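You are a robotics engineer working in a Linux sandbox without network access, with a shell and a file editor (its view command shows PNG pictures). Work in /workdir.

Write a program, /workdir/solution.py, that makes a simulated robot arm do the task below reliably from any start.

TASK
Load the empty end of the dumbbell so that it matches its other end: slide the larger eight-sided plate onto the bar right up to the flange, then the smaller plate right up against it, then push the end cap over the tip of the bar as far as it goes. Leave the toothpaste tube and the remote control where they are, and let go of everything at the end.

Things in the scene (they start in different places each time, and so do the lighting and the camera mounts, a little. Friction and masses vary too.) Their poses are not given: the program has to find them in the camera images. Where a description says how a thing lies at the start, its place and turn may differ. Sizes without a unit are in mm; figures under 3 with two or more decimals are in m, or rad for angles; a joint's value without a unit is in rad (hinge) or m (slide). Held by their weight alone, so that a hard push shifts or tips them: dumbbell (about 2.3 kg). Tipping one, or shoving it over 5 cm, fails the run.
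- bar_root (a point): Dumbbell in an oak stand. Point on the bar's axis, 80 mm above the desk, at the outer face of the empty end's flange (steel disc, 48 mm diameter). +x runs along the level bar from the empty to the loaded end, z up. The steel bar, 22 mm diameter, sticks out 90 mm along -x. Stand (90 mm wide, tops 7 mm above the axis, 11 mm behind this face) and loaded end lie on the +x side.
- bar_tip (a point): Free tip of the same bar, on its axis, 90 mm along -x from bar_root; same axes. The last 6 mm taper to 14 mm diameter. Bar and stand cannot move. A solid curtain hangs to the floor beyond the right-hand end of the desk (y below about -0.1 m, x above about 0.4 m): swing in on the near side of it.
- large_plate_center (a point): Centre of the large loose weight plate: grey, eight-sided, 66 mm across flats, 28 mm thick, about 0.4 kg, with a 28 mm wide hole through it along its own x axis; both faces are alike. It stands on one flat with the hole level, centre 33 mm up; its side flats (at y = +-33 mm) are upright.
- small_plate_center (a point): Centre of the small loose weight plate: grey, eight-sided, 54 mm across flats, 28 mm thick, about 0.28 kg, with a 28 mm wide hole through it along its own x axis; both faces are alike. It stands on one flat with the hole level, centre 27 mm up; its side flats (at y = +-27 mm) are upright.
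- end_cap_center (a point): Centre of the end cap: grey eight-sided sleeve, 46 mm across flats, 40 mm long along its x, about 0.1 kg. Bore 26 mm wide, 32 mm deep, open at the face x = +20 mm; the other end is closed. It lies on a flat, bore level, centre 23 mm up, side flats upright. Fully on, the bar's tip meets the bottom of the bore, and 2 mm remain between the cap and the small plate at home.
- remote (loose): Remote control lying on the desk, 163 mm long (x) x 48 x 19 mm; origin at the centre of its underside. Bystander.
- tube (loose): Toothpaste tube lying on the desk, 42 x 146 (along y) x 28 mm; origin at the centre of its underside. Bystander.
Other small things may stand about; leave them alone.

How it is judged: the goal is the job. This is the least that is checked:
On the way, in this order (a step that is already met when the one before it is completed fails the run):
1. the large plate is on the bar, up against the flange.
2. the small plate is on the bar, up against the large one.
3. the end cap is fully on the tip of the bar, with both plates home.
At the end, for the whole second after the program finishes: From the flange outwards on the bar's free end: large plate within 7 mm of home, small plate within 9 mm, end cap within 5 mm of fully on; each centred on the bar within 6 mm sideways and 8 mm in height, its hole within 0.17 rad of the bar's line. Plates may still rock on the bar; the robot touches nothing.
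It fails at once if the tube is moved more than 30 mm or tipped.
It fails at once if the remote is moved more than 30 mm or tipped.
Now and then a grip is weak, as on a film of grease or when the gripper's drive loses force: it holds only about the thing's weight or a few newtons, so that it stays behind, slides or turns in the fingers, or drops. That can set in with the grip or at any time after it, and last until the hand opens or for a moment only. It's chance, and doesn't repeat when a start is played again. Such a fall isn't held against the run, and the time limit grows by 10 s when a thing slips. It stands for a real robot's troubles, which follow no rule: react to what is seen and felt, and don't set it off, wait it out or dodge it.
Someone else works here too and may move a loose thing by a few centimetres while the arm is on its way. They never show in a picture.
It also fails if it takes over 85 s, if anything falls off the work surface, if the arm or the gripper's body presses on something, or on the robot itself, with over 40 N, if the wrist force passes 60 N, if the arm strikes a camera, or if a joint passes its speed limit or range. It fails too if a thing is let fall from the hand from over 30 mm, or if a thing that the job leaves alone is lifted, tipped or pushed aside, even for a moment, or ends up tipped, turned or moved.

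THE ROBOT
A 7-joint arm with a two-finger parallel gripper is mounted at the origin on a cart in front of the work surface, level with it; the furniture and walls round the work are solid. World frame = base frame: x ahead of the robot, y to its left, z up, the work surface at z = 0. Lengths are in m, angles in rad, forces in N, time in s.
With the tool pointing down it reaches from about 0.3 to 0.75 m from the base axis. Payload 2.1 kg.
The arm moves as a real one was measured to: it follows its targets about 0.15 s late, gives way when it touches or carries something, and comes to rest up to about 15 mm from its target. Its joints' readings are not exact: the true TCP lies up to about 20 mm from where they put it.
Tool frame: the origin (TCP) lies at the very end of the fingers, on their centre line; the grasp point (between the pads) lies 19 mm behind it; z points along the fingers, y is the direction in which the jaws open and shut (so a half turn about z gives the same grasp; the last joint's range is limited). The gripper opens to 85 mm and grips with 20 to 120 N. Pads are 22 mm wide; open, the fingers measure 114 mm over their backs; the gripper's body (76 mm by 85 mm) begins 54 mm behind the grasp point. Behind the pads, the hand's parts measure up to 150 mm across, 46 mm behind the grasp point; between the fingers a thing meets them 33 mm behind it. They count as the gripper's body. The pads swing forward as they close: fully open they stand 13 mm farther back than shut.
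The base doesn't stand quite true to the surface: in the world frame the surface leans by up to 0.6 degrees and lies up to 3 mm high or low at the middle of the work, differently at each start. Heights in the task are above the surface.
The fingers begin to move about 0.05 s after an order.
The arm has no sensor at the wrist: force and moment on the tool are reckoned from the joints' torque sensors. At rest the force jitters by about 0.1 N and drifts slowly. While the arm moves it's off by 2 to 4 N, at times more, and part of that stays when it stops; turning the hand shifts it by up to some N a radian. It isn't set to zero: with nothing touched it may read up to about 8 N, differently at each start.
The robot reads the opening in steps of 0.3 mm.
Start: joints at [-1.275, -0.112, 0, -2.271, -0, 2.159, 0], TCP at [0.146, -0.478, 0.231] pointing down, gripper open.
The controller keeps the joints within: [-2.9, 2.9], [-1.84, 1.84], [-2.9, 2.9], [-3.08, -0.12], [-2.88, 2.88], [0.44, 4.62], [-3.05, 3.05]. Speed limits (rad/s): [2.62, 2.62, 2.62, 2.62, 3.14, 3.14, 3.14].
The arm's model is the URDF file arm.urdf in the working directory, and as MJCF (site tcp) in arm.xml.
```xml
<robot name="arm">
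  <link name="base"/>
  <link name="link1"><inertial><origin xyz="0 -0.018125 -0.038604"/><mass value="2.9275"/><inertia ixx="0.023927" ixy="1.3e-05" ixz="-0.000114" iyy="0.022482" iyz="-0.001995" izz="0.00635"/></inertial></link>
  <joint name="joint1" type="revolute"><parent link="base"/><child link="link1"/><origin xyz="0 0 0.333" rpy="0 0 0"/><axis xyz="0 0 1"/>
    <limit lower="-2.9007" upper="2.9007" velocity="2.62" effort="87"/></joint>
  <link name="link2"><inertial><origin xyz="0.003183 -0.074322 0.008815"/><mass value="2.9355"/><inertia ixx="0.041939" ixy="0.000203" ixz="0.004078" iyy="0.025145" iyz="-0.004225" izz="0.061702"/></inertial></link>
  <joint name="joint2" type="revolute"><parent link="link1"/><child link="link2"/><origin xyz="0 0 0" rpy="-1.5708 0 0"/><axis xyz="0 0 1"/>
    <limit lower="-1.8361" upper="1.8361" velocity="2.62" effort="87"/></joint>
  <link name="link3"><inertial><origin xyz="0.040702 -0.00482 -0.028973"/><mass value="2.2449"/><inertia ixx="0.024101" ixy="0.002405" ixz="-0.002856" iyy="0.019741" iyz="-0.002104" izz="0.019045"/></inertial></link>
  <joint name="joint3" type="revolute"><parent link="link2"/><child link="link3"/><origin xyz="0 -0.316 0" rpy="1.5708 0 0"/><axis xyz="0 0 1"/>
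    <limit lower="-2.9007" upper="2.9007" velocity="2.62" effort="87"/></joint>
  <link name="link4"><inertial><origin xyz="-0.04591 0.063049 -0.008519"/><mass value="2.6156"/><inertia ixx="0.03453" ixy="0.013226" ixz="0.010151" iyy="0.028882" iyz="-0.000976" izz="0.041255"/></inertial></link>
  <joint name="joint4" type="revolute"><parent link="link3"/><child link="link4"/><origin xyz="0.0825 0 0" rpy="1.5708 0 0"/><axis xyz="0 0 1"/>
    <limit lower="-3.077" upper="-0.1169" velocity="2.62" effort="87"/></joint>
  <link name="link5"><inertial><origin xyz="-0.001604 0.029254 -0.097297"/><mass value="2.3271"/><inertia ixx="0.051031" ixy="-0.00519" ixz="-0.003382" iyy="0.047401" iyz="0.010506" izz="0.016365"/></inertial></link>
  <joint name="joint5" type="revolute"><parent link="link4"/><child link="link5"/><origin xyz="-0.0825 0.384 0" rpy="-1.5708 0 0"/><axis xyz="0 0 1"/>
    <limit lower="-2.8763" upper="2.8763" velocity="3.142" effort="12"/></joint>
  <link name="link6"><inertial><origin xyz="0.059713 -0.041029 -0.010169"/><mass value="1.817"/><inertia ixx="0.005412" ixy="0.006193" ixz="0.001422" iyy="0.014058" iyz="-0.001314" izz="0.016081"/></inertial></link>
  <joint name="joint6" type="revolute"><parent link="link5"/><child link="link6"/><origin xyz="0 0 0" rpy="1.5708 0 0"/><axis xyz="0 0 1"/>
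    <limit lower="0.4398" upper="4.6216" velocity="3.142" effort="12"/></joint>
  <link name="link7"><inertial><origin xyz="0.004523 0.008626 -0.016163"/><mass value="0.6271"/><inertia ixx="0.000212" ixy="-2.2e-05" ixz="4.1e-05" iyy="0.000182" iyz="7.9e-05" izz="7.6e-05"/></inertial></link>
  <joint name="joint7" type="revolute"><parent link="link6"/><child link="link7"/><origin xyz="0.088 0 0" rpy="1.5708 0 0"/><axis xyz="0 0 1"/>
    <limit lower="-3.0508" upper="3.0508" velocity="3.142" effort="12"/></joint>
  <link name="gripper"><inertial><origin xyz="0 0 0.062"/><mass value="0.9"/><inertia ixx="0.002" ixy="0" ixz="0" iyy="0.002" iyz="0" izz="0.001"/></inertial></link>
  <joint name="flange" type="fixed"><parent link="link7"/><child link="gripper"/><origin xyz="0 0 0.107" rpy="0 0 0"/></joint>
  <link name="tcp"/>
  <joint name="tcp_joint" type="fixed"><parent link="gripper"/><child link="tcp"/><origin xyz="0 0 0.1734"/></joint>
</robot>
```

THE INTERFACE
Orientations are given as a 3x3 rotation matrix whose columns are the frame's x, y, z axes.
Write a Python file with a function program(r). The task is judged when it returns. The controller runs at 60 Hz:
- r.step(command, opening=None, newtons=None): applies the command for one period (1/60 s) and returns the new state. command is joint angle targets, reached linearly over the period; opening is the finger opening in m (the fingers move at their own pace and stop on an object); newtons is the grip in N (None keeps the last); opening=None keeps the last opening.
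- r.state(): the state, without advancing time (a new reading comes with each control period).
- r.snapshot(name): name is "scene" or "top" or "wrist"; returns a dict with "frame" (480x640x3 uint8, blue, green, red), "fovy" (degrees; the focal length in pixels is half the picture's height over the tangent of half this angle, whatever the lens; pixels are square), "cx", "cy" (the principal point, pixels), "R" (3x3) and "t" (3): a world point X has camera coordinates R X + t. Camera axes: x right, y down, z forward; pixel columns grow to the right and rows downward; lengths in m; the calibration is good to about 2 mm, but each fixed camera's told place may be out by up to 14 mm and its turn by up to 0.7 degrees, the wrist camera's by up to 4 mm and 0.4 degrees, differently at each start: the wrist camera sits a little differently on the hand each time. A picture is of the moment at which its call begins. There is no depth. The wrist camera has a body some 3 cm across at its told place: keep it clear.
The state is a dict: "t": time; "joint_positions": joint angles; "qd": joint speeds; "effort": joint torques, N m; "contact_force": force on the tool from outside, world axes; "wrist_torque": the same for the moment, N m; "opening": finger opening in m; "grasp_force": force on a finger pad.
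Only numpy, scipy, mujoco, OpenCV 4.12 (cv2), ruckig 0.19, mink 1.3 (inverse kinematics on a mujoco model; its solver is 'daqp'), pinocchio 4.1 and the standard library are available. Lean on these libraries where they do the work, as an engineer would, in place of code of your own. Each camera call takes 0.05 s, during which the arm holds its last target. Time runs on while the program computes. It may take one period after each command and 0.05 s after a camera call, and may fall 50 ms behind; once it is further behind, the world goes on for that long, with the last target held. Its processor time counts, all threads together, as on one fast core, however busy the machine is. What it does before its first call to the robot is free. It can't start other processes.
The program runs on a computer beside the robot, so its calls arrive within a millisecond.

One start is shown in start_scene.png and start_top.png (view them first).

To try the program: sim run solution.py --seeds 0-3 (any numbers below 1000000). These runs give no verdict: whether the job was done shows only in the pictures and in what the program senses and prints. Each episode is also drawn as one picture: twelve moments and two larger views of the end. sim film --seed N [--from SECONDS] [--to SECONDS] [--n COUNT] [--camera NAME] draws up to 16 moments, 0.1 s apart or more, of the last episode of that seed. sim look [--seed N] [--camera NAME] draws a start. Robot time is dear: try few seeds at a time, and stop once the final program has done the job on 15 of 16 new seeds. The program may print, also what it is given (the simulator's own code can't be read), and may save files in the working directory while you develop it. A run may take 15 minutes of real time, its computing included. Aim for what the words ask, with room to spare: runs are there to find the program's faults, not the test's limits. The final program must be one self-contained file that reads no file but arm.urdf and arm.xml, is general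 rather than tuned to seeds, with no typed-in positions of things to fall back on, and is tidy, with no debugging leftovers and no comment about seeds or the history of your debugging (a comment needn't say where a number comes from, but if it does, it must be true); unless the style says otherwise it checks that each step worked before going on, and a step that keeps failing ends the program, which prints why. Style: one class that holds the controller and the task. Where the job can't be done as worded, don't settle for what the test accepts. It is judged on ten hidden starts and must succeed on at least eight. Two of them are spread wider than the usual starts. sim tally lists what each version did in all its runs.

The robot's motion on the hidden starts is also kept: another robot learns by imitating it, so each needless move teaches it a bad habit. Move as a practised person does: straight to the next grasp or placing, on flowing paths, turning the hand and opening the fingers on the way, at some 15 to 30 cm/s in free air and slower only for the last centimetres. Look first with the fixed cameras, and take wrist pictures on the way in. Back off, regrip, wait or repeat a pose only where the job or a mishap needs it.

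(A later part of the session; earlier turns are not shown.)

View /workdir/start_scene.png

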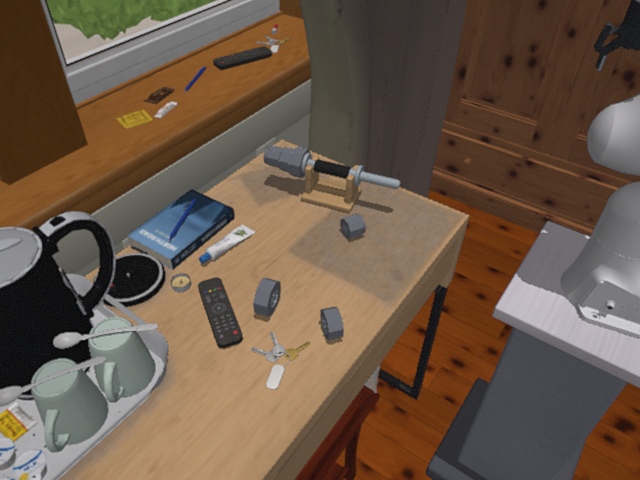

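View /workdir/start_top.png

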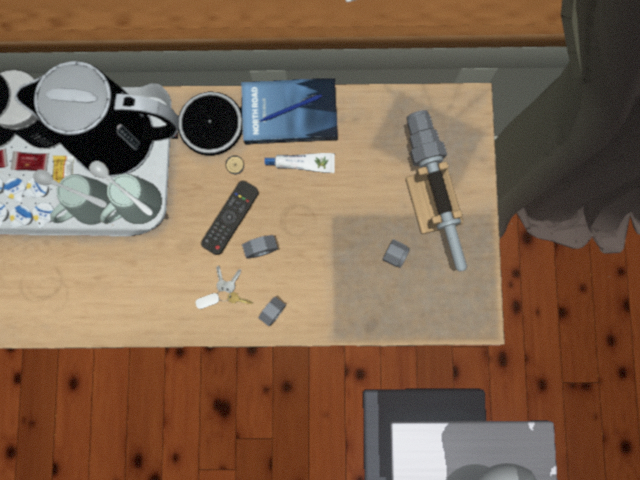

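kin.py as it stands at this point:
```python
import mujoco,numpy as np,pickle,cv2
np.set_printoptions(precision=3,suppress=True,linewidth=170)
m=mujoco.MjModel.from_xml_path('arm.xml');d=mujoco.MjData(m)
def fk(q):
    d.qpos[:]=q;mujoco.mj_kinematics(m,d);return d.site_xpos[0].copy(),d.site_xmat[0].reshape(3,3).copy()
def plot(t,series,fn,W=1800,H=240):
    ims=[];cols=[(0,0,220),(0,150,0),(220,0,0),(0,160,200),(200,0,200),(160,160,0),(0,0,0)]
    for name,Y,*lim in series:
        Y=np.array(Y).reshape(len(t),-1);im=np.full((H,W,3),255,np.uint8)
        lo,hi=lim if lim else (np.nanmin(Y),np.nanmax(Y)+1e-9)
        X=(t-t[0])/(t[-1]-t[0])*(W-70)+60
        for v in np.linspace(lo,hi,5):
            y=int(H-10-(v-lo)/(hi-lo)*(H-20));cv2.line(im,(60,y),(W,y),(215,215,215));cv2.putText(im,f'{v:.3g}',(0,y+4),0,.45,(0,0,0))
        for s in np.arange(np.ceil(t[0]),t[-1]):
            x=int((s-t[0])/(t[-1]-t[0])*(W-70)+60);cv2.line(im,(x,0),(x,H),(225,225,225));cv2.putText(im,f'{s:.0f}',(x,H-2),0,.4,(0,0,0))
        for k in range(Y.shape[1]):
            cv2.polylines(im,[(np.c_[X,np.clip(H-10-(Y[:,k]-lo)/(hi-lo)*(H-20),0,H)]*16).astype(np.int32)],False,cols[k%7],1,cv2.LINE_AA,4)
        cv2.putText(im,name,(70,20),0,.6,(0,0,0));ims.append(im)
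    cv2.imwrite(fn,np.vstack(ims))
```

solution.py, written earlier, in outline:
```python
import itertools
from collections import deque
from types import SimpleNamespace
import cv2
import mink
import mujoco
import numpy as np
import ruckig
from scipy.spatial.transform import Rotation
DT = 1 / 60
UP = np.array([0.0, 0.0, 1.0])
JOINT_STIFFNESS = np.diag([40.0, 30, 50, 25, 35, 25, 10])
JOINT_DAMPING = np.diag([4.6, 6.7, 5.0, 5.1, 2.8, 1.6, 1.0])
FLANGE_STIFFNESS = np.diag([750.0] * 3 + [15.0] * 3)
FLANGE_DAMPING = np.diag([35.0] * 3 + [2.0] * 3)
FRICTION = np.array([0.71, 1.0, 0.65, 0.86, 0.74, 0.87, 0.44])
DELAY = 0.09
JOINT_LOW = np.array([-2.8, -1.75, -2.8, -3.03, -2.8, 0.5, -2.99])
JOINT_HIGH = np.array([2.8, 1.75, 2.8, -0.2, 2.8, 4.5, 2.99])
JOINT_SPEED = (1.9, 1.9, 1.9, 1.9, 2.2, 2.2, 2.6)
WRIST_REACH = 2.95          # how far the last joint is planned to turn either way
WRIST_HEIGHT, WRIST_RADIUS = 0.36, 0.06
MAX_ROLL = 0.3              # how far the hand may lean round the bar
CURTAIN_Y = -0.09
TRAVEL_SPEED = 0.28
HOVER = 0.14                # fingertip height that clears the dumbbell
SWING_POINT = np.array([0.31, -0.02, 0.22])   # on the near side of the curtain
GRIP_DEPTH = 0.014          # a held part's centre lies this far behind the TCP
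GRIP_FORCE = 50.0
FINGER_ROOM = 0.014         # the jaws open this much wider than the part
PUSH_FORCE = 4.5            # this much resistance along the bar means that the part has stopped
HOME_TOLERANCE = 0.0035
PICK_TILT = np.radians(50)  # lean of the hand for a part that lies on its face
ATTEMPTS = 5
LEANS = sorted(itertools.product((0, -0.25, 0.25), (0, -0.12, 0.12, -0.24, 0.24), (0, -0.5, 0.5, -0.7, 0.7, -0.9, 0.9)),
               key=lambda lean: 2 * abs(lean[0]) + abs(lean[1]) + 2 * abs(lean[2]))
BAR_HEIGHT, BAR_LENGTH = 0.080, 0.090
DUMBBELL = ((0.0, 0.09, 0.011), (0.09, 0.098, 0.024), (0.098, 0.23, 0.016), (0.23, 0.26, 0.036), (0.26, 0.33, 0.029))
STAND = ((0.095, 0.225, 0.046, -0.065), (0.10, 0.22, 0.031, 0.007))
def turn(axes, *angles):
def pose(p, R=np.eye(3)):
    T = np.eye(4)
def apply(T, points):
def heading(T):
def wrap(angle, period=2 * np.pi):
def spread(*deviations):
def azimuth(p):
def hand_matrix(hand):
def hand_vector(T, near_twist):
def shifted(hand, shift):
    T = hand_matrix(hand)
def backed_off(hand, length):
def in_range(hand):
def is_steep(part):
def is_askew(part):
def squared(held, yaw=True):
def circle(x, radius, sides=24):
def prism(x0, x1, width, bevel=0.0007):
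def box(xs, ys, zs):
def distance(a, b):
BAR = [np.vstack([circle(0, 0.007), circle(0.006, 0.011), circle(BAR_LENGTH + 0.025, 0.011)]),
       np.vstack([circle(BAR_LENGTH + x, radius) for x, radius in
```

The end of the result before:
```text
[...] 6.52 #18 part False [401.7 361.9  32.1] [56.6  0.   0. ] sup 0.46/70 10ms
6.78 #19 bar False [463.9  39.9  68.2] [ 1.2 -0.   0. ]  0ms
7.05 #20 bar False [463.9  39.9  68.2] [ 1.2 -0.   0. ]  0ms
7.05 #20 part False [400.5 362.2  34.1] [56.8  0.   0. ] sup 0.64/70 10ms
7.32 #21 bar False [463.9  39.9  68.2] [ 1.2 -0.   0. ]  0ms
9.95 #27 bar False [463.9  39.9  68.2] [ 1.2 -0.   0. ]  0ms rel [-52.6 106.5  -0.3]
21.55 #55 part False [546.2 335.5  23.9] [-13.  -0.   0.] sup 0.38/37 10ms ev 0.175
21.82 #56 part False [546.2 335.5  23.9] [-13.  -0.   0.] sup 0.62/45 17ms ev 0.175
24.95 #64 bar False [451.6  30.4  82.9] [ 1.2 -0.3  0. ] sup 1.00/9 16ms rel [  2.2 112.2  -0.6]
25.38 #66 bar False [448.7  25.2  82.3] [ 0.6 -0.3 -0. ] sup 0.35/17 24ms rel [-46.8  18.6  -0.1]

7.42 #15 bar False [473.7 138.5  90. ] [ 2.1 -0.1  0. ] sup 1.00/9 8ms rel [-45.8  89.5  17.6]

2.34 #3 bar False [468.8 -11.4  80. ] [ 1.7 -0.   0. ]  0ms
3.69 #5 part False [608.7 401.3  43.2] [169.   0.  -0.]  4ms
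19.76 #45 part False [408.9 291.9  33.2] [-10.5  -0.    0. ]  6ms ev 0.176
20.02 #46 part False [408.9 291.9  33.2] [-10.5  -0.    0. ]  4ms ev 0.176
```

```bash
cd /workdir && python show.py 15 i "[7,9,10,11,14,20,56,66,58]"; python show.py 15 e | grep "part True\|on_bar" | cut -c1-100
```

View /workdir/m2.png

```text
3.85 #8 part True [407.2 367.   21.1] [57.4  0.   0. ] sup 0.70/70 9ms
4.12 #9 part True [404.  362.6  29.2] [56.4  0.   0. ] sup 0.69/70 4ms
5.72 #15 part True [401.7 361.9  32.1] [56.6  0.   0. ] sup 0.69/70 2ms
6.78 #19 part True [400.5 362.2  34.1] [56.8  0.   0. ] sup 0.70/70 3ms
7.32 #21 part True [400.9 362.3  30. ] [56.6  0.   0. ] sup 0.70/70 4ms
13.40 #35 on_bar True [528.7  31.2  80.8] [ 1.4 -0.3 -4.3] sup 0.85/39 10ms SHORT 0.6
14.07 #36 part True [561.9 147.6  21.8] [44.1  0.   0. ] sup 0.84/70 10ms
14.33 #37 part True [562.9 147.3  21.1] [43.7  0.   0. ] sup 0.84/70 4ms
14.60 #38 part True [562.5 145.   24.3] [44.6  0.   0. ] sup 0.89/70 10ms
14.87 #39 part True [562.2 144.3  25.1] [46.  0.  0.] sup 0.96/70 6ms
15.13 #40 part True [560.8 143.8  24.9] [47.1  0.   0. ] sup 0.99/70 4ms
15.40 #41 part True [559.4 144.8  24.9] [47.  0.  0.] sup 0.84/70 3ms
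20.95 #54 on_bar True [499.8  30.2  80.8] [ 2.  -0.5 -5.9] sup 0.83/35 62ms SHORT -0.1
22.08 #57 part True [548.9 339.2  20.6] [-12.5   0.    0. ] sup 0.77/44 13ms ev 0.207
22.35 #58 part True [549.5 337.   24.6] [-11.2   0.    0. ] sup 1.00/44 6ms ev 0.162
22.62 #59 part True [548.4 337.1  23.8] [-10.9   0.    0. ] sup 0.98/44 12ms ev 0.159
27.83 #70 on_bar True [462.1  30.1  79.5] [ 1.5 -0.9 -5.5] sup 0.63/30 15ms SHORT 1.5
```

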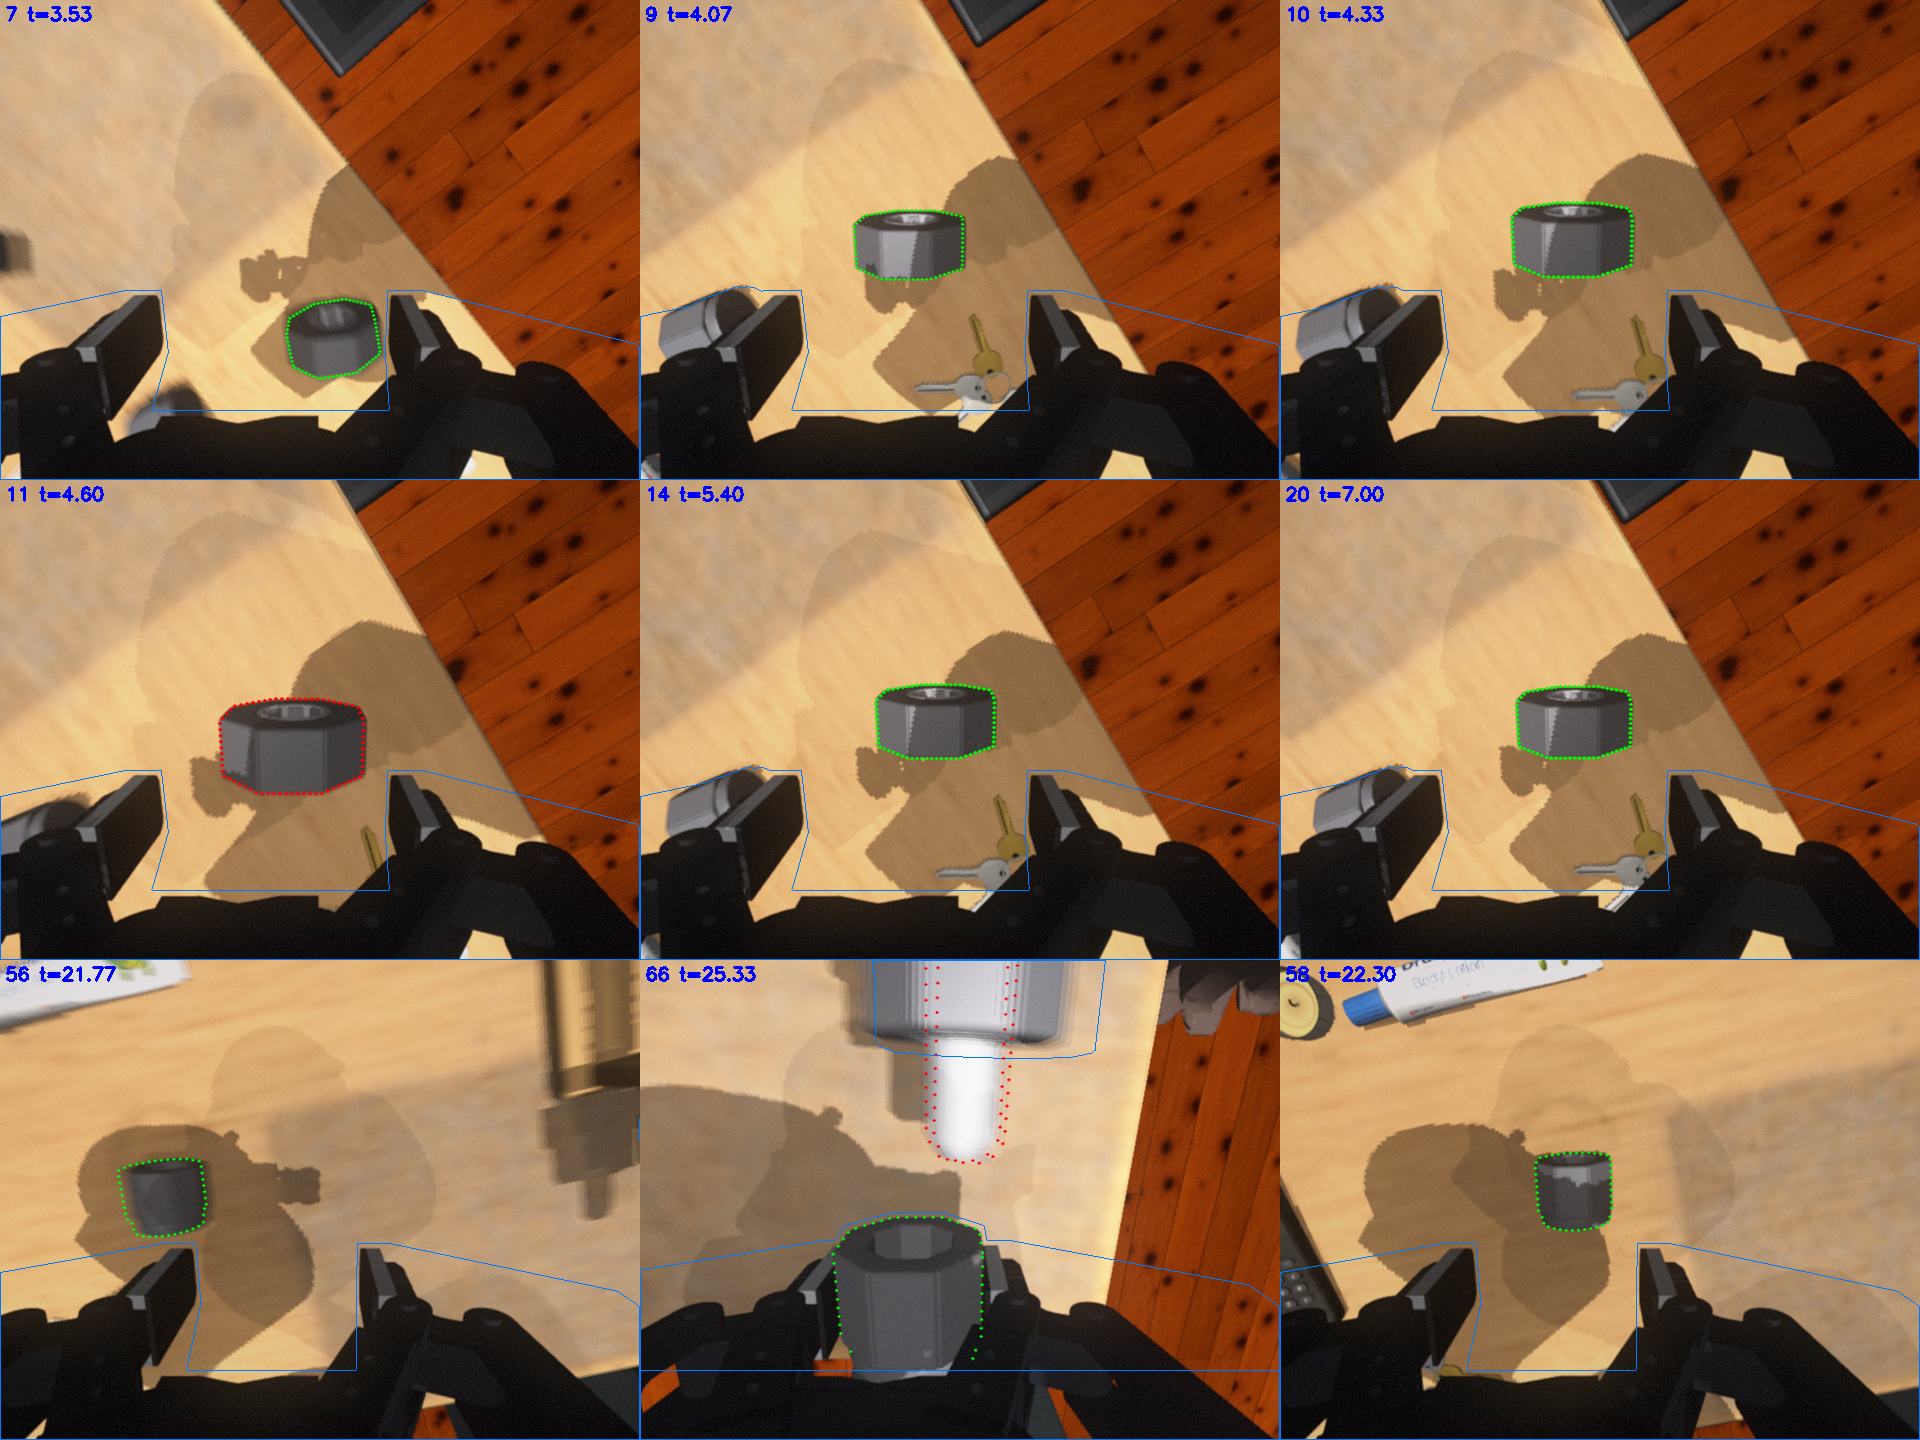

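```bash
cd /workdir && cat > t22.py <<'E'
from kin import *
from solution import *
import solution,re
np.set_printoptions(precision=1,suppress=True,linewidth=220)
log,pics,ev=pickle.load(open('data/r_15.pkl','rb'))
class F:
    def state(s): return pics[2]['state']
L=DumbbellLoader(F())
w=make_view(pics[2]['shot']);w=reframed(w,L.tcp());w.warmth=(w.image[...,2]-w.image[...,0])/400
pads=fit(w,lambda T:fingertip_edges(w,T),np.eye(4),spread(.004,.004,.004,.003,.003,.003),(20,8,4,3));cam=w.T@pads.T
print(pads.support,w.f)
for i in (11,14):
    L.state=pics[i]['state'];v=make_view(pics[i]['shot'],cam@np.linalg.inv(L.tcp()))
    T=pose([.402,.362,.031],turn('z',.987));s=fit_outline(v,L.parts[0].shape,T,spread(.02,.02,.008,.008,.008,.2))
    p,n=outline(v,L.parts[0].shape,s.T);d,vis,f=find_edges(v,p,n,3,False);print(s.support,d,f.astype(int),np.arctan2(n[:,1],n[:,0])*57)
    px=project(v,p);c=px.mean(0).astype(int);im=cv2.resize(pics[i]['shot']['frame'][c[1]-60:c[1]+60,c[0]-85:c[0]+85],None,fx=6,fy=6,interpolation=cv2.INTER_NEAREST)
    wm=cv2.resize(np.uint8(np.clip(v.warmth*600+80,0,255))[c[1]-60:c[1]+60,c[0]-85:c[0]+85],None,fx=6,fy=6,interpolation=cv2.INTER_NEAREST)
    for q,e,ff in zip(px,px+n*d[:,None],f):
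        cv2.circle(im,tuple(((q-c+[85.5,60.5])*6).astype(int)),2,(0,255,0),-1);cv2.circle(im,tuple(((e-c+[85.5,60.5])*6).astype(int)),2,(0,0,255) if ff else (255,0,0),-1)
cv2.imwrite('m2.png',np.hstack([im,cv2.cvtColor(wm,8)]))
E
python t22.py
```

View /workdir/m2.png

```text
1.0 402.528068790069
0.6285714285714286 [ 2.1  2.6  2.7  2.6  1.9  2.   2.7  2.1  2.1 -0.3  0.3  0.3  0.4  0.2  0.4  0.2 -0.8 -0.8 -0.7 -0.7 -0.8 -0.7 -0.9 -0.6 -0.7 -0.7 -0.7 -0.5 -0.7  0.2  0.2  0.6  0.6  0.5  0.8  0.7  0.6  0.8  0.5  0.4  0.5  0.4  0.3
  1.   1.1  0.9 -1.  -0.9 -0.9 -0.9 -0.5 -1.  -1.  -1.3 -1.9 -2.1 -2.4 -2.5 -2.4 -1.2 -1.  -1.  -1.  -1.1 -1.  -0.3 -0.4  0.   1.3  2.2] [1 1 1 1 1 1 1 1 1 1 1 1 1 1 1 1 1 1 1 1 1 1 1 1 1 1 1 1 1 1 1 1 1 1 1 1 1 1 1 1 1 1 1 1 1 1 1 1 1 1 1 1 1 1 1 1 1 1 1 1 1 1 1 1 1 1 1 1 1 1] [   1.7    1.7    1.7    1.7    1.7    1.7    1.7    1.7    1.7   66.3   66.3   66.3   66.3   66.3   66.3   66.3   66.3   89.7   89.7   89.7   89.7   89.7   89.7   89.7   89.7   89.7   89.7  116.6  116.6  116.6  116.6
  116.6  116.6  123.2  175.6  175.6  175.6  175.6  175.6  175.6  175.6  175.6  175.6 -135.8 -135.8 -135.8  -99.8  -99.8  -99.8  -99.8  -99.8  -99.8  -99.8  -89.4  -89.4  -89.4  -89.4  -89.4  -89.4  -89.4  -89.4  -77.8
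  -77.8  -77.8  -77.8  -77.8  -77.8  -46.5  -21.4  -21.4]
0.6571428571428571 [ 1.8  1.7  1.   1.7  1.6  1.6  1.6  1.1  1.1  0.4 -0.1 -0.1 -0.2 -0.2 -0.3 -0.3 -0.7 -0.7 -0.7 -0.6 -0.7 -0.5 -0.6 -0.6 -1.1 -0.6 -0.5 -0.7 -0.4 -0.4  0.1  0.3  0.3  0.3  0.8  0.7  0.6  0.6  0.4  0.4  0.4  0.3  0.3
  0.9  0.9  0.8 -0.2 -0.9 -0.2 -0.9 -1.  -1.  -1.2 -1.2 -1.3 -1.3 -1.3 -1.2 -1.2 -1.3 -1.1 -1.  -0.9 -0.7 -0.9 -0.4 -0.3 -0.3  0.8  1.1] [1 1 1 1 1 1 1 1 1 1 1 1 1 1 1 1 1 1 1 1 1 1 1 1 1 1 1 1 1 1 1 1 1 1 1 1 1 1 1 1 1 1 1 1 1 1 1 1 1 1 1 1 1 1 1 1 1 1 1 1 1 1 1 1 1 1 1 1 1 1] [   1.1    1.1    1.1    1.1    1.1    1.1    1.1    1.1    1.1   51.8   70.3   70.3   70.3   70.3   70.3   70.3   70.3   89.4   89.4   89.4   89.4   89.4   89.4   89.4   89.4   89.4   89.4  111.3  111.3  111.3  111.3
  111.3  111.3  111.3  175.9  175.9  175.9  175.9  175.9  175.9  175.9  175.9  175.9 -135.3 -135.2 -135.2  -98.6  -98.6  -98.6  -98.6  -98.6  -98.6  -98.6  -89.6  -89.6  -89.6  -89.6  -89.6  -89.6  -89.6  -89.6  -79.7
  -79.7  -79.7  -79.7  -79.7  -79.7  -79.7  -20.4  -20.4]
```

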